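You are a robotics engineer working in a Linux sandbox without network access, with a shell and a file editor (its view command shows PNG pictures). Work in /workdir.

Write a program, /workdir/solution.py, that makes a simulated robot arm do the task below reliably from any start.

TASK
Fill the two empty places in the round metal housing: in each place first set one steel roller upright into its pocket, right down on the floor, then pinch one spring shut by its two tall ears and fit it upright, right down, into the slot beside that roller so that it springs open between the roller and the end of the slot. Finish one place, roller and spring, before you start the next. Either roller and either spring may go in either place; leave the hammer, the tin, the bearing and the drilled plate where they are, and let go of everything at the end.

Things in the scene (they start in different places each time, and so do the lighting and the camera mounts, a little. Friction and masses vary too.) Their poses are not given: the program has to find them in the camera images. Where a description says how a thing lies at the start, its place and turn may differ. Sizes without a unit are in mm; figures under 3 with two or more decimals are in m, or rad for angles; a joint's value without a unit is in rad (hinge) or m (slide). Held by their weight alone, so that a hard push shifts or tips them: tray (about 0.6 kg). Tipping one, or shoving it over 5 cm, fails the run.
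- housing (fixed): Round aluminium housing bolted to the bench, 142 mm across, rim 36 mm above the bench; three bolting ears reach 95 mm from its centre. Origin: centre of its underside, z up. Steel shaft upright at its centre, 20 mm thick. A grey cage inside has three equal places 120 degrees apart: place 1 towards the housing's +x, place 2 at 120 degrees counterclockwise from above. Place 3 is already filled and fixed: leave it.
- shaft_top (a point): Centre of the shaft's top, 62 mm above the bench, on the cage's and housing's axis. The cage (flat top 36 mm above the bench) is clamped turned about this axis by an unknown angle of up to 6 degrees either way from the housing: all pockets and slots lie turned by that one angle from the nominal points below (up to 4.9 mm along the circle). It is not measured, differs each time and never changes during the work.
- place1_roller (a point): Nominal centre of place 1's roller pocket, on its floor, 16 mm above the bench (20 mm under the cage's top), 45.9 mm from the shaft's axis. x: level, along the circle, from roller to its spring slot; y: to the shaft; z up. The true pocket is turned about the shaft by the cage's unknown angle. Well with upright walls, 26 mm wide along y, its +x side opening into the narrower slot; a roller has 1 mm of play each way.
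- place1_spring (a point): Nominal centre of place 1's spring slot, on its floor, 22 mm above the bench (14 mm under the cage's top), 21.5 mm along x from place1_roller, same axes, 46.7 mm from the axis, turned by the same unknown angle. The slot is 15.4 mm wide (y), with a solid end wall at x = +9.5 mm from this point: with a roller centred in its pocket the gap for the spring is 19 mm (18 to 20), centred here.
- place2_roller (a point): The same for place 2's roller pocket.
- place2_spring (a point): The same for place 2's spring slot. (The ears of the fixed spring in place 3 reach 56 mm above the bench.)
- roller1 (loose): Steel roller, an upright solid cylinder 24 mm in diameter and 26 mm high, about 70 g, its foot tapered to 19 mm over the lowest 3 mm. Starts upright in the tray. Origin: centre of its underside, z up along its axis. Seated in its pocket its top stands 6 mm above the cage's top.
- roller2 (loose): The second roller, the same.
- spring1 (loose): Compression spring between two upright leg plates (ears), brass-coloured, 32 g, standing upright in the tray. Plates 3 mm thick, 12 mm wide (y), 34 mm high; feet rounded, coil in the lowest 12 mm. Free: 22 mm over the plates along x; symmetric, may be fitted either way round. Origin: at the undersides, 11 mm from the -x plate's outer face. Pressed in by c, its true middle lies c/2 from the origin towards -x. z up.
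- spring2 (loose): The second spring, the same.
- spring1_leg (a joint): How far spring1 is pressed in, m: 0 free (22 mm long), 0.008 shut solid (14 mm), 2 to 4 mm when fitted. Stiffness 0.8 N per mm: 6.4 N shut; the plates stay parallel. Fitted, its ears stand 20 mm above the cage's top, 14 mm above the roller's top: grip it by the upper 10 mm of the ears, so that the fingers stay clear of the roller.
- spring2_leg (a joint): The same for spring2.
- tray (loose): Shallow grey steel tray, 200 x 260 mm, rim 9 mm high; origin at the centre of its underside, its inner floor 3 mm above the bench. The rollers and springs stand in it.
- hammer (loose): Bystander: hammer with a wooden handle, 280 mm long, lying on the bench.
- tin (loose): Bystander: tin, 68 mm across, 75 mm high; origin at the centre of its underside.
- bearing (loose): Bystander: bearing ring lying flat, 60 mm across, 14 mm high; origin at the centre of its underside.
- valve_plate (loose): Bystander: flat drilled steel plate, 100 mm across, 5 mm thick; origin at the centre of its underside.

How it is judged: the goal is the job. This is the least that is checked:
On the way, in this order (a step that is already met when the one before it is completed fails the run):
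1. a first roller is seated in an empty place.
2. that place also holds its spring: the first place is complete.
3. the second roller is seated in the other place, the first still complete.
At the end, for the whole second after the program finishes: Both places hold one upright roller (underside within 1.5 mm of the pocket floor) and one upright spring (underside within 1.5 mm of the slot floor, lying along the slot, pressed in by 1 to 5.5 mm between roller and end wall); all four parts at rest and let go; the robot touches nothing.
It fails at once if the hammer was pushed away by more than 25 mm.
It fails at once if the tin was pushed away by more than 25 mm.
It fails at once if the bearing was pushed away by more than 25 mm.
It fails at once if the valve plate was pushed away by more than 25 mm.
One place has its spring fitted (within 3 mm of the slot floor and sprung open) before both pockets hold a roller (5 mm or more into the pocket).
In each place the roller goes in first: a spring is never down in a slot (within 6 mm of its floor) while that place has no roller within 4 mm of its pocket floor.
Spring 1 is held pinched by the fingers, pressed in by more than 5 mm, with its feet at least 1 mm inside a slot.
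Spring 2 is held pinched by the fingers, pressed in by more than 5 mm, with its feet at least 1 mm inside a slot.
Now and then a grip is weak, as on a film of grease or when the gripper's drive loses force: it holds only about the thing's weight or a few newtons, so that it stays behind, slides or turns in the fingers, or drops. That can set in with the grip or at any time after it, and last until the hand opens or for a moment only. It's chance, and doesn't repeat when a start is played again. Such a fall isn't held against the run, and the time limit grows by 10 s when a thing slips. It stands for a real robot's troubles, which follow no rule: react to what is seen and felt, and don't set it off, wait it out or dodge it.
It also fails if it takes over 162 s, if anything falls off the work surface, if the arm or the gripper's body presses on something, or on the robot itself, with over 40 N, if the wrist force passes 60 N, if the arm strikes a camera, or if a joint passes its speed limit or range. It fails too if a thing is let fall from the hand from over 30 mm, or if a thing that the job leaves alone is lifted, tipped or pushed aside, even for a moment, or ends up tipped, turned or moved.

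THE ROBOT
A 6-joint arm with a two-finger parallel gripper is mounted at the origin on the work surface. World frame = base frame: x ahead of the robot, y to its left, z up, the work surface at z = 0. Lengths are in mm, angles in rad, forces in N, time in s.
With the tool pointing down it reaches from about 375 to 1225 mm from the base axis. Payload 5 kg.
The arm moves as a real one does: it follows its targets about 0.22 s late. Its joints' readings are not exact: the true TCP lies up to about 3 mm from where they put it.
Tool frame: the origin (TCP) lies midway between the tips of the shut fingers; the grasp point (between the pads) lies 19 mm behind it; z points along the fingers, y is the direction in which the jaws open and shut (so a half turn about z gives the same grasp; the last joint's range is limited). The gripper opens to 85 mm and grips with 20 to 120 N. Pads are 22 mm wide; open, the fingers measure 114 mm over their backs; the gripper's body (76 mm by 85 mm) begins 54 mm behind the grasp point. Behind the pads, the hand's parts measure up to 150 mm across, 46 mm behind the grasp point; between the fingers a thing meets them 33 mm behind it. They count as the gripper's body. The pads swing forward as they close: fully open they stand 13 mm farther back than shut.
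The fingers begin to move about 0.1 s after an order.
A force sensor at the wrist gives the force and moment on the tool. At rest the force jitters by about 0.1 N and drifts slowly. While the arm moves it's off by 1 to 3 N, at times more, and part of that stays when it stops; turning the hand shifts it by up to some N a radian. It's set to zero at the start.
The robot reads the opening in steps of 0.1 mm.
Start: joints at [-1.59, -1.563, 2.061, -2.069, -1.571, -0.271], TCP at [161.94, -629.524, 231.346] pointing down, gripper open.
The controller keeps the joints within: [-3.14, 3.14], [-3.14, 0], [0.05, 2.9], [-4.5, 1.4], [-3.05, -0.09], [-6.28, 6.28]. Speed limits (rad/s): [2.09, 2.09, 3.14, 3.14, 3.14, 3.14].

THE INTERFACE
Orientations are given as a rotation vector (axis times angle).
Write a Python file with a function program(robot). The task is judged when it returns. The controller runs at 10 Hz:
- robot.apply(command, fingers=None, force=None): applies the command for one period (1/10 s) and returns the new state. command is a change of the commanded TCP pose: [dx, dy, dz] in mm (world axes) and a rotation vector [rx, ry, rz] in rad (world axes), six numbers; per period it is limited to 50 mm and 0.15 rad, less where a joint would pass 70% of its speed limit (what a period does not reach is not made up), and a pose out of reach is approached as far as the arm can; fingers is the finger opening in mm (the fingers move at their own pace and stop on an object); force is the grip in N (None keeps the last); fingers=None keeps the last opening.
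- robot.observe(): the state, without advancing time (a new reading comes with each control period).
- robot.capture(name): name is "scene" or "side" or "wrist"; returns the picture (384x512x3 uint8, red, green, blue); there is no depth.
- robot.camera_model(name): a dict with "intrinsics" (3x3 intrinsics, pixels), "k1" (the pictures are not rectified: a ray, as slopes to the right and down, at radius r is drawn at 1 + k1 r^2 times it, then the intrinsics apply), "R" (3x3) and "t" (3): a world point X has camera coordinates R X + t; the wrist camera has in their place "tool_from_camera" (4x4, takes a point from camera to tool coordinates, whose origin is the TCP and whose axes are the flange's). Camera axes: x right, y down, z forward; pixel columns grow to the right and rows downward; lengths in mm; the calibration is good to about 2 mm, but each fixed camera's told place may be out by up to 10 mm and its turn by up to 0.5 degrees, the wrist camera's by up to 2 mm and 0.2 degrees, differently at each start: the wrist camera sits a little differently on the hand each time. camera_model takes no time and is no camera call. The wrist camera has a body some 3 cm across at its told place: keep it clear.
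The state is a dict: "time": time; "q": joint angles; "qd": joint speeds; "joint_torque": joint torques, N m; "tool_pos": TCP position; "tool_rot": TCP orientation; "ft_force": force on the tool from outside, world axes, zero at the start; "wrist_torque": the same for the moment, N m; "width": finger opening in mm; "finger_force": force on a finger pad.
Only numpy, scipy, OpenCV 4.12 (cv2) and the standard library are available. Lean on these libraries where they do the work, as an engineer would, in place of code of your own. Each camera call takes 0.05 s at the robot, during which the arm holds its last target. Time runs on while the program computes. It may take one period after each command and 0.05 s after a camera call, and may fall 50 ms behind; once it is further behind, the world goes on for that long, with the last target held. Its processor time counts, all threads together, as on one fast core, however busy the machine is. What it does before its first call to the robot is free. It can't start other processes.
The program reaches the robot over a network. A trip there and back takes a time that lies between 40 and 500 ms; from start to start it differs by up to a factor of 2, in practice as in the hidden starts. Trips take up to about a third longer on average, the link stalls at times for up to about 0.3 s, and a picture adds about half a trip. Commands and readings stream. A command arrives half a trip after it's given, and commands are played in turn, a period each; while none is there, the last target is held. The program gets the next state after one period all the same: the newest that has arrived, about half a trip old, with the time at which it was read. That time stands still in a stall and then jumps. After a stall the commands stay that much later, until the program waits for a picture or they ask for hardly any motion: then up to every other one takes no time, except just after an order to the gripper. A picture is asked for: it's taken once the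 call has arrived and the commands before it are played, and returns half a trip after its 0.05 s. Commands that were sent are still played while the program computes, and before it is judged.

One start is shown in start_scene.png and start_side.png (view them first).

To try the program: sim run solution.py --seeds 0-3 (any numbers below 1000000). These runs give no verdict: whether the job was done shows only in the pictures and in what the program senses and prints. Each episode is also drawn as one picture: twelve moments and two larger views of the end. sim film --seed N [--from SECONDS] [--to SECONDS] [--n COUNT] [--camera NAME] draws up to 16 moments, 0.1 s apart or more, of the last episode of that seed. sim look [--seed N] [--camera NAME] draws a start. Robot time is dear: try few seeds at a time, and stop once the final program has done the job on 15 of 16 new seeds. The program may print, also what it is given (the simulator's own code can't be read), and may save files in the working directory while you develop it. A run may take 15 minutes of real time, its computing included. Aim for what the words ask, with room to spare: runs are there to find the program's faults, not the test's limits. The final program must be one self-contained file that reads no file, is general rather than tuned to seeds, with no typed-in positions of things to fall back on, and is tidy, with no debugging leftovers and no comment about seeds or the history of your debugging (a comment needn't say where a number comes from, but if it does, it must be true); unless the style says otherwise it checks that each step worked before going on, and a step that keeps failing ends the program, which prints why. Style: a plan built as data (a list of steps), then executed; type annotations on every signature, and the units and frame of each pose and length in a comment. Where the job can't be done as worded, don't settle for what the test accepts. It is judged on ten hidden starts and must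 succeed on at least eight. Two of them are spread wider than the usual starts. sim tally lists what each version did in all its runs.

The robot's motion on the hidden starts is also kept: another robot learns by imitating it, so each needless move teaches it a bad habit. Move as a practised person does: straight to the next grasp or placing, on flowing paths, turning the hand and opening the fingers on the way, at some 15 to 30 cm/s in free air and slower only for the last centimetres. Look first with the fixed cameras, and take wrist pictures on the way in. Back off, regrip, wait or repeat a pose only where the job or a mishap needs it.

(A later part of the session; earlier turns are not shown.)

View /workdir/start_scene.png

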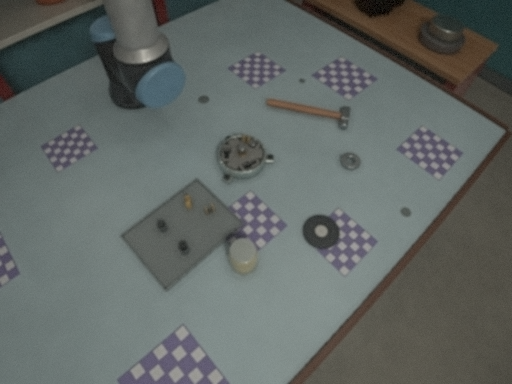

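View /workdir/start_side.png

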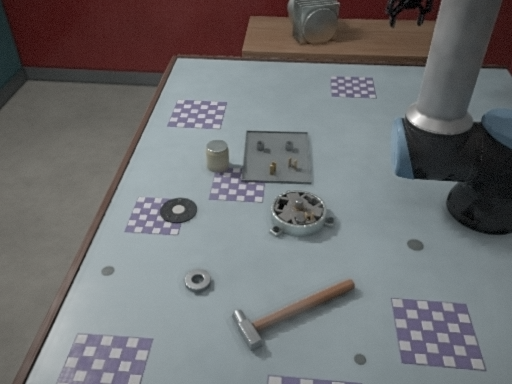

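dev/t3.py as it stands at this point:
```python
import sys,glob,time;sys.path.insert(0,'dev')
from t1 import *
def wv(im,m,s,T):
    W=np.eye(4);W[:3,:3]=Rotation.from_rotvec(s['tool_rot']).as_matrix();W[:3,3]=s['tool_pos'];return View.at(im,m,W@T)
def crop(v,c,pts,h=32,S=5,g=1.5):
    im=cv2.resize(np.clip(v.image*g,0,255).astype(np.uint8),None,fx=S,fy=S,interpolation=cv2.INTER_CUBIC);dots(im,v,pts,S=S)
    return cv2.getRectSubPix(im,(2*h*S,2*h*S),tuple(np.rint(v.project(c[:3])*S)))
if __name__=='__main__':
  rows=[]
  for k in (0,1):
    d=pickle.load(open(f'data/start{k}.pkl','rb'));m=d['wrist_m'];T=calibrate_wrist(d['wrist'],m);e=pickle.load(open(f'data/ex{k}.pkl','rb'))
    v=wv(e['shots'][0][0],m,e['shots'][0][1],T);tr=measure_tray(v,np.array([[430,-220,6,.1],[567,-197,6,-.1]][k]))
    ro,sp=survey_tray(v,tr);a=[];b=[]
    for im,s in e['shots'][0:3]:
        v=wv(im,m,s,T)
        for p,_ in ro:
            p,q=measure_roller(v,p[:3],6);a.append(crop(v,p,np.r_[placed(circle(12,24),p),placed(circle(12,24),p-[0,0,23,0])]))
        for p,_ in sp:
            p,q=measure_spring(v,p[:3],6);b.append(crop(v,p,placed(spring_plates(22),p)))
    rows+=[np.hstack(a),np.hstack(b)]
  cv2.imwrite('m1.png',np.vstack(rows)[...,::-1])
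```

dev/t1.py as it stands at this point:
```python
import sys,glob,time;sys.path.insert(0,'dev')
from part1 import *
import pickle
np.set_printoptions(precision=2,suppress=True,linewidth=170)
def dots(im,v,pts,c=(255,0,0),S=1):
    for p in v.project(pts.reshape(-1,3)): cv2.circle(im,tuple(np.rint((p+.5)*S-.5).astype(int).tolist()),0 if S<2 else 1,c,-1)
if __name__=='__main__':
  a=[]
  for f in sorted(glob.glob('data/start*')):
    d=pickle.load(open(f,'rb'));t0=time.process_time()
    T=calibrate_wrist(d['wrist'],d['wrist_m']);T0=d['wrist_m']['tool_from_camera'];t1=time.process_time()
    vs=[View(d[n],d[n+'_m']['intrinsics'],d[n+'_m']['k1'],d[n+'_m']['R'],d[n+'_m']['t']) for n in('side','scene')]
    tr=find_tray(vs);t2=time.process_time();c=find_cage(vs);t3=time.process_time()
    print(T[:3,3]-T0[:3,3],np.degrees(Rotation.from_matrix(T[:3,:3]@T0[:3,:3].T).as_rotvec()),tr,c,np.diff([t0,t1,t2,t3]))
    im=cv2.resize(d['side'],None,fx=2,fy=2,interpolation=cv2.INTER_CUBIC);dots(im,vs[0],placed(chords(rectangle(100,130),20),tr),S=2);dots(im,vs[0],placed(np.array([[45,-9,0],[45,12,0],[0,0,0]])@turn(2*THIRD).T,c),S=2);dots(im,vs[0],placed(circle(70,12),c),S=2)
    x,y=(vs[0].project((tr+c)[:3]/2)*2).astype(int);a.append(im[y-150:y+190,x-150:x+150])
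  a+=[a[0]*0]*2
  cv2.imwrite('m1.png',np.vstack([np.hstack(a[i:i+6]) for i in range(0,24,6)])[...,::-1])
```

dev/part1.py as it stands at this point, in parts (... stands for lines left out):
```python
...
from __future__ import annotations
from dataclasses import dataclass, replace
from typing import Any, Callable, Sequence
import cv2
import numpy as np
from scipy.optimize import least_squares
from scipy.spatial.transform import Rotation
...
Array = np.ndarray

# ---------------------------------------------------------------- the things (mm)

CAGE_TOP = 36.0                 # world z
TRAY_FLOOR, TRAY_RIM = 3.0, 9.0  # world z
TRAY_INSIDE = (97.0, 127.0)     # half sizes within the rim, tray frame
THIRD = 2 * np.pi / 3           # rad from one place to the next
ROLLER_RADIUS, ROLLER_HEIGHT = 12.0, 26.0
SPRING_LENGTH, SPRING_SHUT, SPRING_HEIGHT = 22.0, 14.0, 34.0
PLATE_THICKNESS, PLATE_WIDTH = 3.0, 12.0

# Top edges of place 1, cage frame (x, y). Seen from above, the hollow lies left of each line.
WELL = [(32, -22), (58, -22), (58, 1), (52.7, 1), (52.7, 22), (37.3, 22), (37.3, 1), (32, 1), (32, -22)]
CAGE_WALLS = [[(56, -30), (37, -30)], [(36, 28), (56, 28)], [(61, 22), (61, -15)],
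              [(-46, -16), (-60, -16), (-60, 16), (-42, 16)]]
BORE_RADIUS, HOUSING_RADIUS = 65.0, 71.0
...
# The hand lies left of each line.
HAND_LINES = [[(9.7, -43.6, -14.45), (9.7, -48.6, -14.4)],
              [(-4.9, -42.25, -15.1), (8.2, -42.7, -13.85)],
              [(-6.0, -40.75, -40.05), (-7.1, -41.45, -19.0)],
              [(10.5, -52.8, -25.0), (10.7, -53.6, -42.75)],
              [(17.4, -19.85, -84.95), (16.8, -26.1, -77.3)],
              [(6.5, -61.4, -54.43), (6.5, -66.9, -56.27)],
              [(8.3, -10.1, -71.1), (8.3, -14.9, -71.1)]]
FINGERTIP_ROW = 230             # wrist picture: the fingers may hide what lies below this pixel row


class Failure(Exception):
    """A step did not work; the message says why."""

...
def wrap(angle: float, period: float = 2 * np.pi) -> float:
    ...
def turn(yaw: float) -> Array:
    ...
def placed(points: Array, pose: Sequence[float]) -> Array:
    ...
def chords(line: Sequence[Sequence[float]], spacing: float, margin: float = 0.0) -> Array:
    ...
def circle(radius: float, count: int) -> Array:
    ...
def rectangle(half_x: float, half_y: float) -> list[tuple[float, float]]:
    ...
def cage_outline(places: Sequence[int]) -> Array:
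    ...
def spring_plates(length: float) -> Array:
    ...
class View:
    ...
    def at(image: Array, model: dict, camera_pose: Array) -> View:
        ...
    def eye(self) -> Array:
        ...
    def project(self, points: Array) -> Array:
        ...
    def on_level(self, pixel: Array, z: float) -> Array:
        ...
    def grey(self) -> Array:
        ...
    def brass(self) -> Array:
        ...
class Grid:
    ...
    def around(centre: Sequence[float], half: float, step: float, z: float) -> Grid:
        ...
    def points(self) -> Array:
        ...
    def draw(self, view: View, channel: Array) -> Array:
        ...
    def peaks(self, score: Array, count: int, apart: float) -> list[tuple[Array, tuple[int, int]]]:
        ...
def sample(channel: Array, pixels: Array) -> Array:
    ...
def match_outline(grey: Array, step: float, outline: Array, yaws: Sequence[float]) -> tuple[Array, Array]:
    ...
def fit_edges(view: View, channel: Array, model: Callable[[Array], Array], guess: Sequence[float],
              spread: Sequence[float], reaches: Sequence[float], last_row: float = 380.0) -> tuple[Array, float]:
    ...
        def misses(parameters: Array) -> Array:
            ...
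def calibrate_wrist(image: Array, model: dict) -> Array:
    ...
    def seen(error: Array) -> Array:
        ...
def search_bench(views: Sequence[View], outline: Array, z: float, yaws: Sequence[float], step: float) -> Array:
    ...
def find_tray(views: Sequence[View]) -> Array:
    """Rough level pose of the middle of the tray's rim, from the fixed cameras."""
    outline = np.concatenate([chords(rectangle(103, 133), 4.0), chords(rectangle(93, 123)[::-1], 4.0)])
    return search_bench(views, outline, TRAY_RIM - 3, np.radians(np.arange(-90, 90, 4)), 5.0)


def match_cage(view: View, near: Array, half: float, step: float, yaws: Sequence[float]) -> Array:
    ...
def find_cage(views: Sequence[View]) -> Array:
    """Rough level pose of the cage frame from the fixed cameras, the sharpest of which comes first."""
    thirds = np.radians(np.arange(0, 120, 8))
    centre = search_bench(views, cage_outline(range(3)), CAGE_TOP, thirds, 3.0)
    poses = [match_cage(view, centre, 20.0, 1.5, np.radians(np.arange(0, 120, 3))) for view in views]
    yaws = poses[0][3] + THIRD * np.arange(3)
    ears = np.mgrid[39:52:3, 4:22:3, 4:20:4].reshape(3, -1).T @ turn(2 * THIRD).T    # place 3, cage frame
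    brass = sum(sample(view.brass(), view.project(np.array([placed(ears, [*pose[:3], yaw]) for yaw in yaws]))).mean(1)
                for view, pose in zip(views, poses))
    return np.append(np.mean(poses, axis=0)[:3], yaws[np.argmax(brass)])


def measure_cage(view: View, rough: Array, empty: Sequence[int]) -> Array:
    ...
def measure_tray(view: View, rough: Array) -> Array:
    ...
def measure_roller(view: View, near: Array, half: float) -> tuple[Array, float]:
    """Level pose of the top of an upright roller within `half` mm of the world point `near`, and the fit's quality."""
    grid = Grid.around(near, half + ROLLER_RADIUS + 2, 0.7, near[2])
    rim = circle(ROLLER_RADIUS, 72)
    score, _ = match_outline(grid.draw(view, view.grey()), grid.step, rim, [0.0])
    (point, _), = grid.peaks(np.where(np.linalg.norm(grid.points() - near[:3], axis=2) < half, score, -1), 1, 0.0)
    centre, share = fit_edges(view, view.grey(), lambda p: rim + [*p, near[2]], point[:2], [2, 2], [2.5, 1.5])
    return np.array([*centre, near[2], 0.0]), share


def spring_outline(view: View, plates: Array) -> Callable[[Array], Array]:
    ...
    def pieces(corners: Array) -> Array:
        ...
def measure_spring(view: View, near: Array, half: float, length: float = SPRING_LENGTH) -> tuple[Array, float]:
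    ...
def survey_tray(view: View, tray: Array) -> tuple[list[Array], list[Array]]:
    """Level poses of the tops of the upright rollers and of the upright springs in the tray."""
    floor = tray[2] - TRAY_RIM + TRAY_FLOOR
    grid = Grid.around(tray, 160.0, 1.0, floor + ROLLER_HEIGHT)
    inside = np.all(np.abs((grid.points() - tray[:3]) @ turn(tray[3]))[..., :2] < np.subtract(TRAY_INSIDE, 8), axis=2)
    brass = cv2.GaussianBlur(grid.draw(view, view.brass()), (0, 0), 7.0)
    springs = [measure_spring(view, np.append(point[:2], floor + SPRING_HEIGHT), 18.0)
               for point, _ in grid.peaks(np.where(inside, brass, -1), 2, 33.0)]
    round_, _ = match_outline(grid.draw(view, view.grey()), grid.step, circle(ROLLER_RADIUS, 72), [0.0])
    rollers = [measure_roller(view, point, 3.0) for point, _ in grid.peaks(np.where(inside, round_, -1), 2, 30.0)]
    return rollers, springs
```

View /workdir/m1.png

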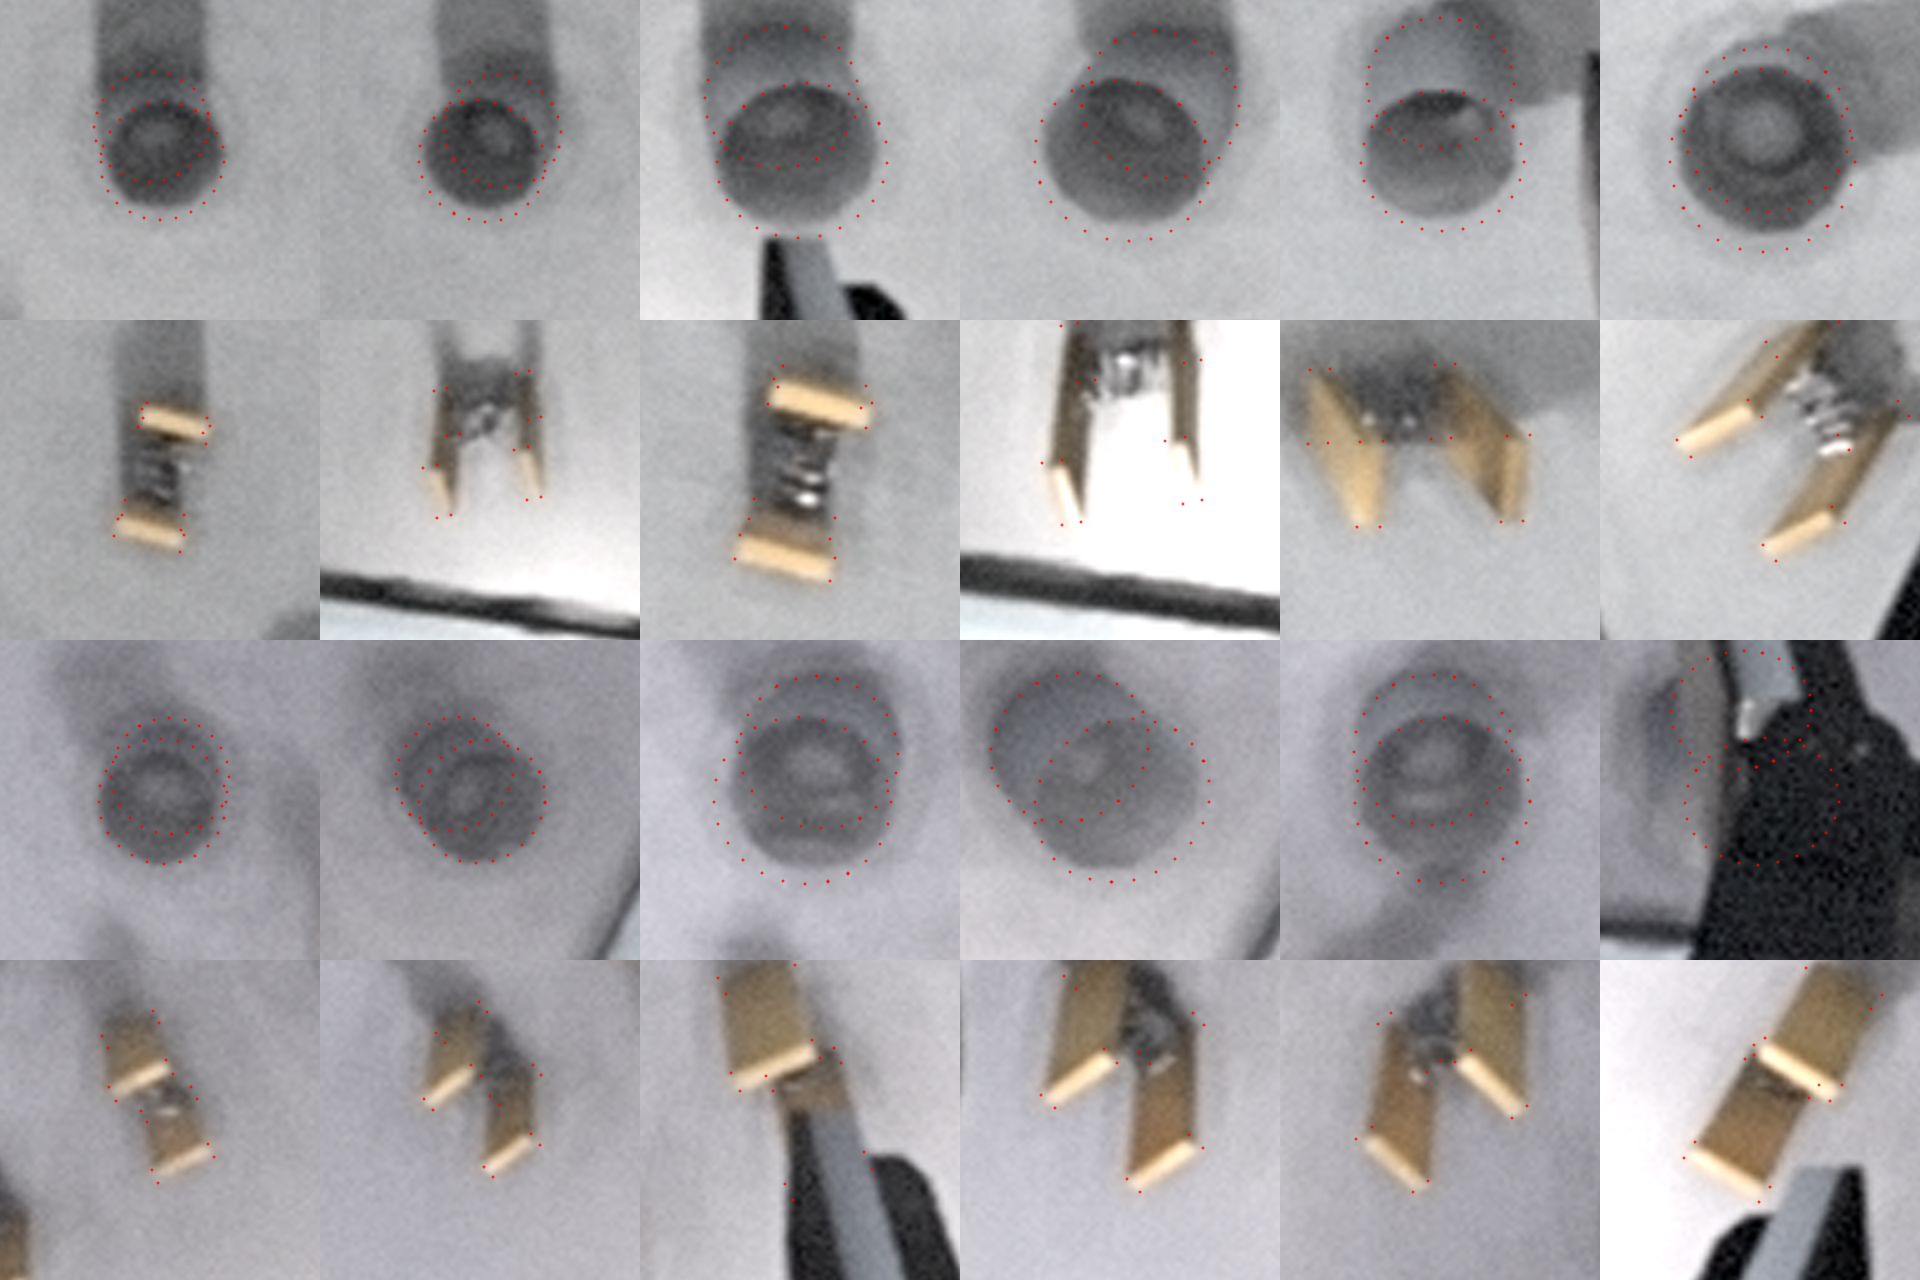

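```bash
cd /workdir; cat > dev/t4.py <<'E'
import sys,glob,time;sys.path.insert(0,'dev')
from t3 import *
for k in (0,1):
    d=pickle.load(open(f'data/start{k}.pkl','rb'));m=d['wrist_m'];T=calibrate_wrist(d['wrist'],m);e=pickle.load(open(f'data/ex{k}.pkl','rb'))
    v=wv(e['shots'][0][0],m,e['shots'][0][1],T);tr=measure_tray(v,np.array([[430,-220,6,.1],[567,-197,6,-.1]][k]))
    ro,sp=survey_tray(v,tr)
    for p,_ in ro:
      for im,s in e['shots'][0:3]:
        v=wv(im,m,s,T);c=circle(1,72)
        print(fit_edges(v,v.grey(),lambda q:c*q[2]+[q[0],q[1],p[2]],[p[0],p[1],10.8],[2,2,1],[4,3,2,1.5]))
E
python3 dev/t4.py
```

```text
(array([ 405.43, -238.8 ,   10.98]), 0.9722222222222222)
(array([ 405.27, -238.53,   10.99]), 0.875)
(array([ 405.86, -238.08,   10.93]), 0.9305555555555556)
(array([ 487.44, -230.33,   10.85]), 0.9722222222222222)
(array([ 487.05, -230.32,   10.87]), 0.9027777777777778)
(array([ 487.  , -229.49,   10.89]), 0.9722222222222222)
(array([ 602.03, -221.26,   10.91]), 0.9583333333333334)
(array([ 601.82, -221.25,   10.86]), 0.8611111111111112)
(array([ 601.62, -221.07,   11.01]), 0.875)
(array([ 511.11, -238.21,   11.1 ]), 0.8333333333333334)
(array([ 511.13, -238.07,   11.06]), 0.8055555555555556)
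(array([ 512.4 , -242.91,    9.3 ]), 0.2916666666666667)
```

```bash
cd /workdir; python3 - <<'E'
s=open('dev/part1.py').read()
s=s.replace("ROLLER_RADIUS, ROLLER_HEIGHT = 12.0, 26.0\n","ROLLER_RADIUS, ROLLER_HEIGHT = 12.0, 26.0\nROLLER_FACE = 11.0              # radius of its top face, inside the chamfer\n")
s=s.replace("circle(ROLLER_RADIUS, 72)","circle(ROLLER_FACE, 72)")
s=s.replace("[(8.3, -10.1, -71.1), (8.3, -14.9, -71.1)]","[(8.75, -10.1, -71.1), (8.75, -14.9, -71.1)]")
s=s.replace("""    return rollers, springs
""","""    return ([pose for pose, quality in rollers if quality > 0.5], [pose for pose, quality in springs if quality > 0.45])
""")
s=s.replace("np.arange(-90, 90, 4)), 5.0)","np.arange(-90, 90, 5)), 6.0)").replace("np.arange(0, 120, 8))","np.arange(0, 120, 12))").replace("CAGE_TOP, thirds, 3.0)","CAGE_TOP, thirds, 3.5)")
open('dev/part1.py','w').write(s)
E
cat > dev/part2.py <<'E'


# ---------------------------------------------------------------- moving

PERIOD = 0.1
FREE_SPEED = 190.0              # mm/s, mean over a leg in free air
TURN_SPEED = 0.9                # rad/s, mean over a leg
GRIP_FORCE = 22.0


@dataclass(frozen=True)
class Leg:
    """One smooth stretch of a path, ending at a level pose of the TCP (tool pointing down, its x at yaw)."""
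    pose: Sequence[float]
    speed: float = FREE_SPEED   # mm/s, mean
    overlap: float = 0.0        # s by which it starts before the leg ahead of it has ended
    fingers: float | None = None


class Arm:
    def __init__(self, robot: Any) -> None:
        self.robot = robot
        self.state = robot.observe()
        x_axis = Rotation.from_rotvec(self.state["tool_rot"]).apply([1, 0, 0])
        self.pose = np.append(self.state["tool_pos"], np.arctan2(x_axis[1], x_axis[0]))
        self.model = robot.camera_model("wrist")
        self.mount = calibrate_wrist(robot.capture("wrist"), self.model)

    def command(self, pose: Array, fingers: float | None = None) -> None:
        change = pose - self.pose
        self.state = self.robot.apply([*change[:3], 0.0, 0.0, change[3]], fingers, None if fingers is None else GRIP_FORCE)
        self.pose = np.array(pose)

    def hold(self, seconds: float, fingers: float | None = None) -> None:
        for _ in range(round(seconds / PERIOD)):
            self.command(self.pose, fingers)
            fingers = None

    def glide(self, legs: Sequence[Leg], stop: Callable[[], bool] = lambda: False) -> bool:
        origin = self.pose
        changes = np.diff([origin, *(leg.pose for leg in legs)], axis=0)
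        starts, spans, end = [], [], 0.0
        for leg, change in zip(legs, changes):
            distance = np.linalg.norm(change[:3])
            spans.append(max(distance / leg.speed, np.sqrt(distance / 200), abs(change[3]) / TURN_SPEED, 0.2))
            starts.append(max(end - leg.overlap, starts[-1] if starts else 0.0))
            end = max(end, starts[-1] + spans[-1])
        orders = [(start, leg.fingers) for start, leg in zip(starts, legs) if leg.fingers is not None]
        for now in PERIOD * np.arange(1, np.ceil(end / PERIOD) + 1):
            done = 0.5 - 0.5 * np.cos(np.pi * np.clip((now - np.array(starts)) / spans, 0, 1))
            self.command(origin + done @ changes, orders.pop(0)[1] if orders and orders[0][0] < now else None)
            if stop():
                return False
        return True

    def look(self, settle: float = 0.4) -> View:
        self.hold(settle)
        image = self.robot.capture("wrist")
        self.state = self.robot.observe()
        tool = np.eye(4)
        tool[:3, :3], tool[:3, 3] = Rotation.from_rotvec(self.state["tool_rot"]).as_matrix(), self.state["tool_pos"]
        return View.at(image, self.model, tool @ self.mount)

    def fixed_views(self) -> list[View]:
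        models = {name: self.robot.camera_model(name) for name in ("side", "scene")}
        return [View(self.robot.capture(name), m["intrinsics"], m["k1"], m["R"], m["t"]) for name, m in models.items()]


def program(robot: Any) -> None:
    np.set_printoptions(precision=2, suppress=True)
    arm = Arm(robot)
    views = arm.fixed_views()
    tray, cage = find_tray(views), find_cage(views)
    facing = [arm.pose[3] + wrap(cage[3] + k * THIRD + np.pi - arm.pose[3]) for k in (0, 1)]
    first = int(abs(facing[1] - arm.pose[3]) < abs(facing[0] - arm.pose[3]))
    yaw = facing[first]
    arm.glide([Leg([*(tray[:2] - 25 * turn(yaw)[:2, 0]), 160, yaw])])
    view = arm.look()
    tray = measure_tray(view, tray)
    rollers, springs = survey_tray(view, tray)
    print(tray, rollers, springs)
    empty = [0, 1]
    for k in (first, 1 - first):
        for kind, parts in (("r", rollers), ("s", springs)):
            face = arm.pose[3] + wrap(cage[3] + k * THIRD + np.pi - arm.pose[3])
            part = parts.pop(0)
            depth, opening, width, top = (5.3, 36, 24, 6.0) if kind == "r" else (9.0, 34, 14, 20.0)
            yaw = (face + arm.pose[3]) / 2
            if kind == "s":
                yaw += wrap(part[3] + np.pi / 2 - yaw, np.pi)
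            hover = [*part[:2], part[2] + 42, yaw]
            if arm.pose[2] > 100:
                arm.glide([Leg(hover, fingers=opening)])
            else:
                arm.glide([Leg([*arm.pose[:2], 100, arm.pose[3]]), Leg([*hover[:2], 100, yaw], overlap=0.3), Leg(hover, overlap=0.5, fingers=opening)])
            view = arm.look()
            p2, q = (measure_roller if kind == "r" else measure_spring)(view, part[:3], 8)
            print(kind, "pre", p2 - part, q)
            part = p2
            if kind == "s":
                yaw += wrap(part[3] + np.pi / 2 - yaw, np.pi)
            arm.glide([Leg([*part[:2], part[2] + 6, yaw]), Leg([*part[:2], part[2] - depth, yaw], 30, 0.2)])
            arm.hold(0.2)
            arm.hold(0.5, 0)
            seat = np.array([45, -9 if kind == "r" else 12.5, top - depth]) @ turn(k * THIRD).T
            goal = placed(seat, cage)
            ok = arm.glide([Leg([*arm.pose[:2], 108, yaw]), Leg([*goal[:2], 108, face], overlap=0.35), Leg([*goal[:2], goal[2] + 34, face], overlap=0.3)])
            view = arm.look()
            print("width", arm.state["width"], arm.state["finger_force"], arm.state["time"])
            if abs(arm.state["width"] - width) > 2:
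                print("LOST"); arm.fixed_views(); return
            cage = measure_cage(view, cage, empty)
            held = arm.pose[:3] + [0, 0, depth]
            p2, q = measure_roller(view, held, 5) if kind == "r" else measure_spring(view, held, 5, 14.0)
            print("cage", cage[:3], np.degrees(cage[3]).round(2), "held", (p2[:3] - held) @ turn(face), q)
            face += wrap(cage[3] + k * THIRD + np.pi - face)
            goal = placed(seat, cage)
            f0 = arm.state["ft_force"].copy()
            push = lambda: arm.state["ft_force"][2] - f0[2] > 5
            ok = arm.glide([Leg([*goal[:2], goal[2] + 22, face]), Leg([*goal[:2], goal[2] + (0 if kind == "r" else 0.3), face], 18, 0.1)], push)
            if kind == "s":
                while not push() and arm.pose[2] > goal[2] - 2:
                    arm.command(arm.pose - [0, 0, 0.12, 0])
            arm.hold(0.8)
            print("seat", ok, arm.pose[2] - goal[2], arm.state["tool_pos"] - goal, (arm.state["ft_force"] - f0) @ turn(face), arm.state["width"])
            arm.hold(0.3, width + (7 if kind == "r" else 13))
            view = arm.look(0)
            held = goal + [0, 0, depth]
            p2, q = measure_roller(view, held, 5) if kind == "r" else measure_spring(view, held, 5, 19.5)
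            print("after", (p2[:3] - held) @ turn(face), q)
            if k in empty: empty.remove(k)
    arm.glide([Leg([*arm.pose[:2], 110, arm.pose[3]])])
    arm.look()
E
cat > dev/wrap.py <<'E'
import pickle, os, time, traceback
class Rec:
    def __init__(s,r): s.r=r;s.log=[];s.pics=[];s.m={}
    def apply(s,c,fingers=None,force=None):
        st=s.r.apply(c,fingers,force);s.log.append((list(c),fingers,st));return st
    def observe(s): return s.r.observe()
    def camera_model(s,n): s.m[n]=s.r.camera_model(n);return s.m[n]
    def capture(s,n):
        im=s.r.capture(n);s.pics.append((n,im,s.r.observe(),len(s.log)));return im
_program=program
def program(robot):
    r=Rec(robot);key='%d'%abs(robot.camera_model('scene')['t'][0]*1000);print('key',key)
    try: _program(r)
    except Exception: print(traceback.format_exc())
    pickle.dump(dict(log=r.log,pics=r.pics,m=r.m),open(f'data/run_{key}.pkl','wb'))
E
cat dev/part1.py dev/part2.py dev/wrap.py > dev/run.py; OMP_NUM_THREADS=1 python3 dev/t1.py | cut -c40-; sim run dev/run.py --seeds 0-1
```

```text
 [ 433.   -222.      6.      0.09] [509.25 109.5   36.     3.3 ] [0.05 0.5  0.81]
568.   -198.      6.     -0.09] [624.25  60.25  36.     2.83] [0.04 0.45 0.8 ]
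481. -252.    6.    0.] [585.5   64.75  36.     1.78] [0.05 0.56 0.77]
547.   -195.      6.     -0.26] [465.5  133.    36.     3.25] [0.04 0.46 0.77]
 [ 514.   -270.      6.     -0.09] [619.75  42.75  36.     4.66] [0.05 0.48 0.69]
 [ 544.   -177.      6.      0.17] [517.25  81.25  36.     4.19] [0.04 0.47 0.76]
 [ 487.   -285.      6.     -0.26] [596.   154.    36.     3.67] [0.03 0.44 0.74]
559. -228.    6.    0.] [546.    54.    36.     3.56] [0.04 0.49 0.86]
 [ 553.   -156.      6.     -0.09] [488.5  160.    36.     3.56] [0.04 0.48 0.75]
 [ 499.   -123.      6.      0.35] [505.   187.25  36.     3.61] [0.03 0.43 0.74]
 [ 511.   -273.      6.     -0.35] [557.75   1.75  36.     0.42] [0.04 0.56 0.88]
553.   -222.      6.      0.09] [574.25 114.75  36.     5.5 ] [0.05 0.58 0.81]
 [ 592.   -198.      6.     -0.17] [638.25 160.75  36.     4.87] [0.04 0.46 0.72]
 [ 607. -147.    6.    0.] [494.   153.75  36.     5.45] [0.04 0.47 0.75]
 [ 508.   -213.      6.     -0.35] [535.75  91.    36.     4.61] [0.04 0.47 0.74]
 [ 601.   -249.      6.     -0.35] [656.5   5.   36.    2.3] [0.05 0.48 0.85]
 [ 448. -291.    6.    0.] [627.25 149.75  36.     1.83] [0.03 0.45 0.73]
550.   -222.      6.      0.26] [638.   112.5   36.     5.39] [0.04 0.45 0.78]
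 [ 598. -192.    6.    0.] [652.25 101.5   36.     3.4 ] [0.04 0.59 0.7 ]
583.   -114.      6.      0.35] [471.25 125.    36.     3.61] [0.03 0.45 0.71]
 [ 589.   -117.      6.      0.35] [493.   141.75  36.     4.14] [0.04 0.46 0.67]
 [ 493.   -360.      6.     -0.44] [493.    93.5   36.     0.26] [0.03 0.44 0.74]
seed 0: ran (16.28 s, 0.81 s of it while the program computed)
  peaks (forces smoothed over 0.04 s; joint_speed as a share of its limit): {'wrist_N': 4.67, 'joint_speed': 0.27}
  printed:
    key 438432
    [ 440.13 -228.46    8.84    0.1 ] [array([ 488.22, -228.89,   28.84,    0.  ]), array([ 406.08, -237.49,   28.84,    0.  ])] [array([ 454.88, -291.6 ,   36.84,    1.6 ]), array([ 424.22, -157.73,   36.84,    0.52])]
    r pre [-0.84 -0.86  0.    0.  ] 0.8888888888888888
    width 21.942 21.59180862363428 13.2917
    LOST
seed 1: ran (17.04 s, 0.84 s of it while the program computed)
  peaks (forces smoothed over 0.04 s; joint_speed as a share of its limit): {'wrist_N': 3.91, 'joint_speed': 0.25}
  printed:
    key 462401
    [ 567.42 -197.6     8.98   -0.1 ] [array([ 602.81, -220.66,   28.98,    0.  ]), array([ 511.62, -237.55,   28.98,    0.  ])] [array([ 577.39, -158.07,   36.98,    2.5 ]), array([ 550.91, -196.38,   36.98,    2.31])]
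    r pre [-0.73 -0.46  0.    0.  ] 0.7638888888888888
    width 21.942 21.593265157425776 14.0
    LOST
seed 0 drawn, picture: /workdir/pics/film_28_0.png
seed 1 drawn, picture: /workdir/pics/film_28_1.png
2 run
```

```bash
cd /workdir; cat > dev/lg.py <<'E'
import pickle,sys,numpy as np
np.set_printoptions(precision=2,suppress=True,linewidth=170)
d=pickle.load(open(f'data/run_{sys.argv[1]}.pkl','rb'));P=d['pics'][0][2]['tool_pos'].copy();a,b=float(sys.argv[2]),float(sys.argv[3])
for i,(c,f,s) in enumerate(d['log']+[([0]*6,None,d['log'][-1][2])]):
    for n,im,st,k in d['pics']:
        if k==i and a<=st['time']<=b: print('PIC',n,st['time'],st['tool_pos']-P)
    P=P+c[:3]
    if a<=s['time']<=b: print('%.2f'%s['time'],P,s['tool_pos']-P,f,'w %.1f %.1f'%(s['width'],s['finger_force']),s['ft_force'])
E
python3 dev/lg.py 438432 4 14; python3 -c "
import pickle,cv2,numpy as np
a=[]
for k in ('438432','462401'):
    d=pickle.load(open(f'data/run_{k}.pkl','rb'));a.append(np.hstack([cv2.resize(p[1][40:300,130:390],None,fx=3.5,fy=3.5,interpolation=cv2.INTER_CUBIC) for p in d['pics'][4:6]]))
cv2.imwrite('m1.png',np.clip(np.vstack(a)[...,::-1]*1.4,0,255).astype(np.uint8))"
```

View /workdir/m1.png

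```text
4.07 [ 321.72 -367.8   185.1 ] [-103.92 -171.33   30.46] None w 85.4 0.0 [-0.62 -0.83  1.  ]
4.12 [ 336.08 -344.28  180.94] [-111.77 -184.31   32.76] None w 85.4 0.0 [-0.06 -1.1   0.09]
4.22 [ 349.64 -322.05  177.02] [-111.6  -184.33   32.79] None w 85.4 0.0 [-0.35 -1.2   0.67]
4.38 [ 362.21 -301.47  173.38] [ -99.79 -165.33   29.39] None w 85.4 0.0 [-2.22  0.61 -0.38]
4.43 [ 373.57 -282.86  170.09] [-103.62 -171.69   30.51] None w 85.4 0.0 [-1.36 -0.04 -0.15]
4.58 [ 383.56 -266.5   167.2 ] [ -90.73 -150.78   26.77] None w 85.4 0.0 [-0.5  -0.39 -0.25]
4.68 [ 392.02 -252.64  164.75] [ -84.05 -139.89   24.8 ] None w 85.4 0.0 [-1.19 -1.92  0.35]
4.75 [ 398.81 -241.51  162.78] [ -80.98 -134.84   23.88] None w 85.4 0.0 [-1.25 -1.11  0.49]
4.87 [ 403.83 -233.28  161.33] [ -69.33 -115.65   20.45] None w 85.4 0.0 [-0.46 -0.58  0.07]
4.97 [ 407.01 -228.08  160.41] [-57.96 -96.88  17.1 ] None w 85.4 0.0 [-0.67 -0.62 -0.27]
5.09 [ 408.29 -225.98  160.04] [-45.08 -75.47  13.28] None w 85.4 0.0 [-1.34  0.03 -1.21]
5.16 [ 408.32 -225.94  160.03] [-37.93 -63.5   11.16] None w 85.4 0.0 [-2.   -0.86 -1.48]
5.28 [ 408.32 -225.94  160.03] [-26.52 -44.5    7.8 ] None w 85.4 0.0 [-0.9  -0.79 -0.51]
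5.37 [ 408.32 -225.94  160.03] [-18.83 -31.62   5.52] None w 85.4 0.0 [-1.14 -0.06  0.09]
5.47 [ 408.32 -225.94  160.03] [-11.35 -19.15   3.34] None w 85.4 0.0 [-0.89 -0.15 -0.1 ]
5.53 [ 408.32 -225.94  160.03] [ -8.17 -13.78   2.39] None w 85.4 0.0 [-0.71 -0.34  0.11]
PIC wrist 6.3417 [-0.   -0.01 -0.02]
6.62 [ 411.57 -226.06  156.4 ] [-3.24  0.15  3.61] 36 w 85.4 0.0 [-1.09 -0.47 -0.25]
6.72 [ 420.78 -226.4   146.12] [-12.47   0.46  13.9 ] None w 85.4 0.0 [-0.91 -0.5  -0.23]
6.82 [ 434.47 -226.91  130.85] [-26.17   0.99  29.14] None w 85.4 0.0 [-0.94 -0.42 -0.34]
6.92 [ 450.4  -227.51  113.08] [-42.08   1.56  46.94] None w 85.4 0.0 [-1.01 -0.37 -0.32]
7.03 [ 465.98 -228.09   95.69] [-57.66   2.17  64.31] None w 85.4 0.0 [-0.97 -0.44 -0.33]
7.12 [ 478.69 -228.56   81.52] [-69.76   2.57  77.9 ] None w 78.8 0.0 [-1.53 -0.22  0.56]
7.17 [ 486.45 -228.85   72.86] [-76.46   2.81  85.46] None w 72.0 0.0 [-1.83 -0.13  0.77]
7.31 [ 488.23 -228.92   70.87] [-70.62   2.36  79.28] None w 52.9 0.0 [-1.61 -0.31  0.71]
7.42 [ 488.23 -228.92   70.87] [-57.99   1.61  65.44] None w 36.4 0.0 [-2.09  0.09  0.51]
7.53 [ 488.23 -228.92   70.87] [-44.16   0.94  50.17] None w 36.0 0.0 [-1.04 -0.11  0.15]
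7.62 [ 488.23 -228.92   70.87] [-30.95   0.44  35.36] None w 36.0 0.0 [-0.91 -0.49 -0.61]
7.70 [ 488.23 -228.92   70.87] [-20.01   0.16  22.91] None w 36.0 0.0 [-0.76 -0.07 -1.18]
PIC wrist 8.45 [-0.02  0.01  0.01]
8.56 [ 488.12 -229.03   66.16] [0.12 0.12 4.7 ] None w 36.0 0.0 [-1.15 -0.45  0.26]
8.66 [ 487.85 -229.31   54.49] [ 0.39  0.38 16.37] None w 36.0 0.0 [-1.25 -0.5   0.14]
8.76 [ 487.56 -229.61   40.89] [ 0.7   0.68 29.98] None w 36.0 0.0 [-1.18 -0.43  0.23]
8.85 [ 487.4  -229.77   30.11] [ 0.84  0.84 40.76] None w 36.0 0.0 [-1.17 -0.5   0.17]
8.94 [ 487.39 -229.78   25.46] [ 0.83  0.87 45.38] None w 36.0 0.0 [-1.18 -0.53  0.22]
9.04 [ 487.39 -229.78   23.57] [ 0.87  0.78 46.36] None w 36.0 0.0 [-1.33 -0.74  0.48]
9.16 [ 487.39 -229.78   23.57] [ 0.85  0.66 43.17] None w 36.0 0.0 [-0.8  -0.28  0.9 ]
9.25 [ 487.39 -229.78   23.57] [ 0.84  0.42 36.99] None w 36.0 0.0 [-0.94 -0.53  0.89]
9.34 [ 487.39 -229.78   23.57] [ 0.56  0.28 28.02] None w 36.0 0.0 [-0.5  -0.25 -0.28]
9.42 [ 487.39 -229.78   23.57] [ 0.39  0.14 21.  ] 0 w 36.0 0.0 [-1.06 -0.8   0.41]
9.55 [ 487.39 -229.78   23.57] [0.11 0.06 9.71] None w 36.0 0.0 [-1.06 -0.46 -0.64]
9.64 [ 487.39 -229.78   23.57] [0.01 0.05 4.79] None w 36.0 0.0 [-0.53 -1.13 -0.16]
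9.74 [ 487.39 -229.78   23.57] [-0.07  0.09  1.83] None w 36.0 0.0 [-1.04 -0.56 -0.29]
9.85 [ 487.39 -229.78   23.57] [-0.05  0.04  0.59] None w 36.0 0.0 [-0.82 -0.54  0.27]
9.95 [ 487.39 -229.78   28.41] [-0.01  0.02 -4.62] None w 36.0 0.0 [-1.02 -0.62  0.37]
10.07 [ 487.39 -229.78   41.82] [  0.01   0.   -18.17] None w 21.9 24.6 [-1.92  0.53  8.88]
10.15 [ 487.39 -229.78   60.72] [  0.15  -0.15 -36.97] None w 21.9 21.5 [-1.63  0.14  4.47]
10.23 [ 487.21 -227.18   80.79] [  0.31  -2.72 -57.07] None w 21.9 21.5 [-1.73  0.19  4.71]
10.35 [ 486.67 -219.47   97.42] [  0.87 -10.43 -73.7 ] None w 21.9 21.6 [-1.77  0.23  4.81]
10.45 [ 485.78 -206.9   106.81] [  1.73 -22.98 -83.04] None w 21.9 21.4 [-1.41 -0.07  2.6 ]
10.56 [ 484.58 -189.83  108.03] [  2.67 -39.83 -82.57] None w 21.9 21.6 [-0.96 -0.43 -1.65]
10.66 [ 483.1  -168.8   108.03] [  4.1  -60.81 -76.07] None w 21.9 21.6 [-0.45 -1.11 -1.85]
10.76 [ 481.39 -144.43  108.03] [  5.95 -85.22 -63.66] None w 21.9 21.6 [-1.68 -1.19 -1.02]
10.85 [ 479.5  -117.48  108.03] [   8.   -111.53  -48.48] None w 21.9 21.6 [-1.45 -1.54 -1.78]
10.94 [477.48 -88.76 108.03] [  10.01 -137.35  -32.29] None w 21.9 21.6 [-0.63 -1.64 -1.04]
11.06 [475.39 -59.13 108.03] [  11.61 -158.31  -14.9 ] None w 21.9 21.6 [-0.65 -1.09  0.26]
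11.16 [473.31 -29.51 108.03] [  12.91 -175.59   -6.06] None w 21.9 21.6 [-1.61 -0.71 -0.87]
11.25 [471.29  -0.8  108.03] [  13.84 -189.08   -2.42] None w 21.9 21.6 [-1.03 -0.86 -0.26]
11.28 [469.4   26.14 108.03] [  15.23 -209.61   -1.78] None w 21.9 21.6 [-1.45 -1.13 -0.67]
11.40 [467.69  50.49 108.03] [  15.34 -208.7    -0.48] None w 21.9 21.6 [-0.86 -1.61 -1.39]
11.56 [466.21  71.5  108.03] [  14.22 -189.13   -0.05] None w 21.9 21.6 [-1.58 -1.14 -0.7 ]
11.63 [465.01  88.54 108.03] [  14.05 -185.22    0.  ] None w 21.9 21.6 [-1.12 -1.47  0.27]
11.74 [464.13 101.08 103.27] [  12.93 -166.53    4.84] None w 21.9 21.6 [-0.49 -2.31 -0.72]
11.84 [463.59 108.76  91.47] [  11.4  -145.13   16.57] None w 21.9 21.6 [-1.43 -1.27 -0.65]
11.94 [463.41 111.33  78.62] [   9.55 -119.35   29.41] None w 21.9 21.6 [-0.2  -0.79 -1.2 ]
12.07 [463.41 111.33  71.21] [  7.09 -86.21  36.79] None w 21.9 21.6 [-0.74 -0.34 -1.19]
12.16 [463.41 111.33  70.73] [  5.35 -64.37  37.23] None w 21.9 21.6 [-1.06  0.14 -1.61]
12.26 [463.41 111.33  70.73] [  3.72 -43.61  37.18] None w 21.9 21.6 [-1.35  1.06 -0.76]
12.33 [463.41 111.33  70.73] [  2.69 -30.57  36.04] None w 21.9 21.6 [-0.96  0.33  0.16]
12.46 [463.41 111.33  70.73] [  1.52 -14.22  29.46] None w 21.9 21.6 [-1.65  0.57  0.22]
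12.56 [463.41 111.33  70.73] [ 0.81 -6.36 19.79] None w 21.9 21.6 [-1.17  0.98 -0.98]
PIC wrist 13.2917 [-0.08  0.02 -0.05]
12.56 [463.41 111.33  70.73] [ 0.81 -6.36 19.79] None w 21.9 21.6 [-1.17  0.98 -0.98]
```

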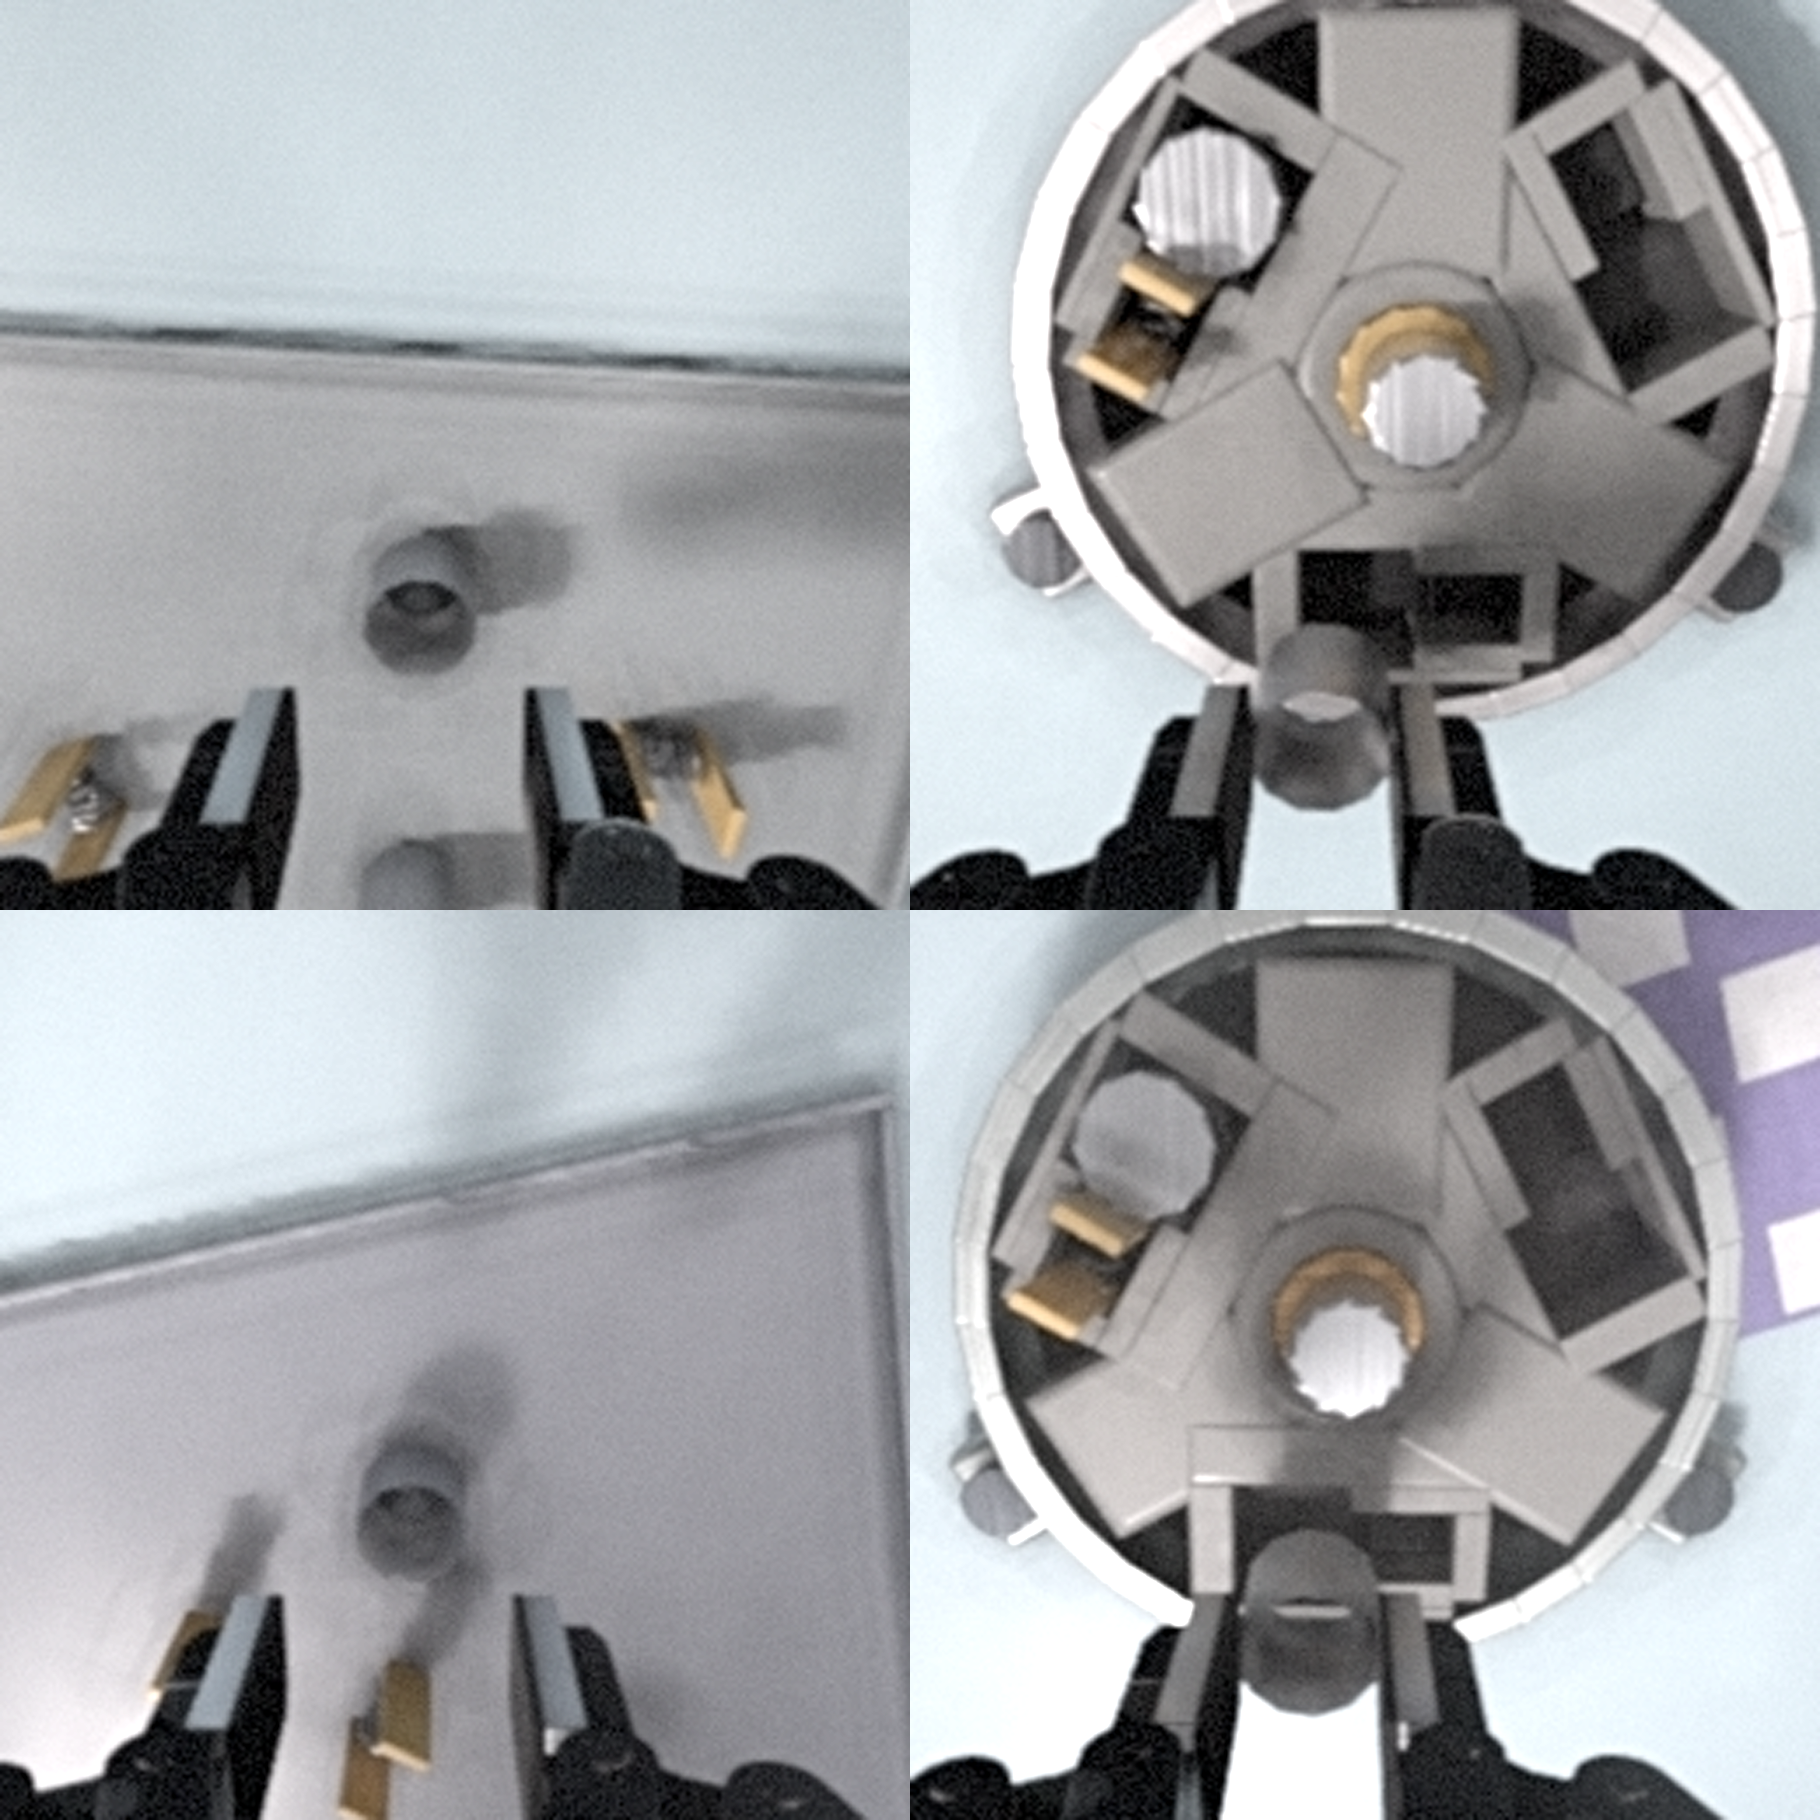

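```bash
cd /workdir; python3 - <<'E'
s=open('dev/part2.py').read()
s=s.replace('abs(arm.state["width"] - width) > 2','arm.state["width"] < width - 5')
s=s.replace("""        self.hold(settle)
""","""        for _ in range(20):
            if np.linalg.norm(self.state["tool_pos"] - self.pose[:3]) < 3: break
            self.hold(PERIOD)
""")
open('dev/part2.py','w').write(s)
E
cat dev/part1.py dev/part2.py dev/wrap.py > dev/run.py; sim run dev/run.py --seeds 0-1
```

```text
seed 0: ran (58.46 s, 1.32 s of it while the program computed)
  peaks (forces smoothed over 0.04 s; joint_speed as a share of its limit): {'wrist_N': 26.52, 'joint_speed': 0.5}
  printed:
    key 438432
    [ 440.12 -228.55    8.84    0.1 ] [array([ 488.08, -228.91,   28.84,    0.  ]), array([ 405.95, -237.57,   28.84,    0.  ])] [array([ 454.85, -291.65,   36.84,    1.6 ]), array([ 424.25, -158.02,   36.84,    0.51])]
    r pre [-0.89 -0.92  0.    0.  ] 0.9722222222222222
    width 21.942 21.59292213153094 14.3333
    cage [516.53 103.34  35.41] 189.27 held [-3.47  4.54  0.  ] 0.20833333333333334
    seat True 0.0 [ 0.62 -0.1   0.55] [-2.1   0.83 12.93] 21.942
    after [ 1.24 -3.96  0.  ] 0.3611111111111111
    s pre [-1.1  -0.32  0.    0.01] 0.8333333333333334
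    width 12.419999999999998 24.893794655799866 26.9167
    cage [516.49 103.31  35.13] 189.15 held [7.11 0.42 0.  ] 0.34375
    seat True -0.4199999999999875 [ 1.4  -0.24  0.75] [-3.41  2.24 26.17] 12.419999999999998
    after [ 0.82  0.14 -0.  ] 0.46875
    r pre [-1.06 -0.    0.    0.  ] 0.875
    width 21.942 21.58193198592926 39.625
    cage [515.4  102.94  35.32] 189.18 held [0.58 3.9  0.  ] 0.2361111111111111
    seat True 0.0 [ 0.54 -0.12  0.53] [ 1.18  1.48 11.41] 21.942
    after [5.   1.49 0.  ] 0.3055555555555556
    s pre [-1.42  1.23  0.   -0.03] 0.7395833333333334
    width 12.419999999999998 24.965483844280243 50.7333
    cage [515.39 102.97  35.2 ] 189.2 held [0.7  0.46 0.  ] 0.6154918670654297
    seat True -0.5399999999999849 [ 1.12 -0.22  0.5 ] [ 1.96  2.01 20.03] 12.419999999999998
    after [-0.81  0.51 -0.  ] 0.6458333333333334
seed 1: ran (18.07 s, 0.87 s of it while the program computed)
  peaks (forces smoothed over 0.04 s; joint_speed as a share of its limit): {'wrist_N': 3.13, 'joint_speed': 0.25}
  printed:
    key 462401
    [ 567.34 -197.71    9.02   -0.1 ] [array([ 603.09, -220.76,   29.02,    0.  ]), array([ 511.35, -237.6 ,   29.02,    0.  ])] [array([ 577.31, -158.04,   37.02,    2.5 ]), array([ 550.92, -196.35,   37.02,    2.32])]
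    r pre [-1.28 -0.42  0.    0.  ] 0.75
    width 0.0 0.0 15.025
    LOST
seed 0 drawn, picture: /workdir/pics/film_30_0.png
seed 1 drawn, picture: /workdir/pics/film_30_1.png
2 run
```

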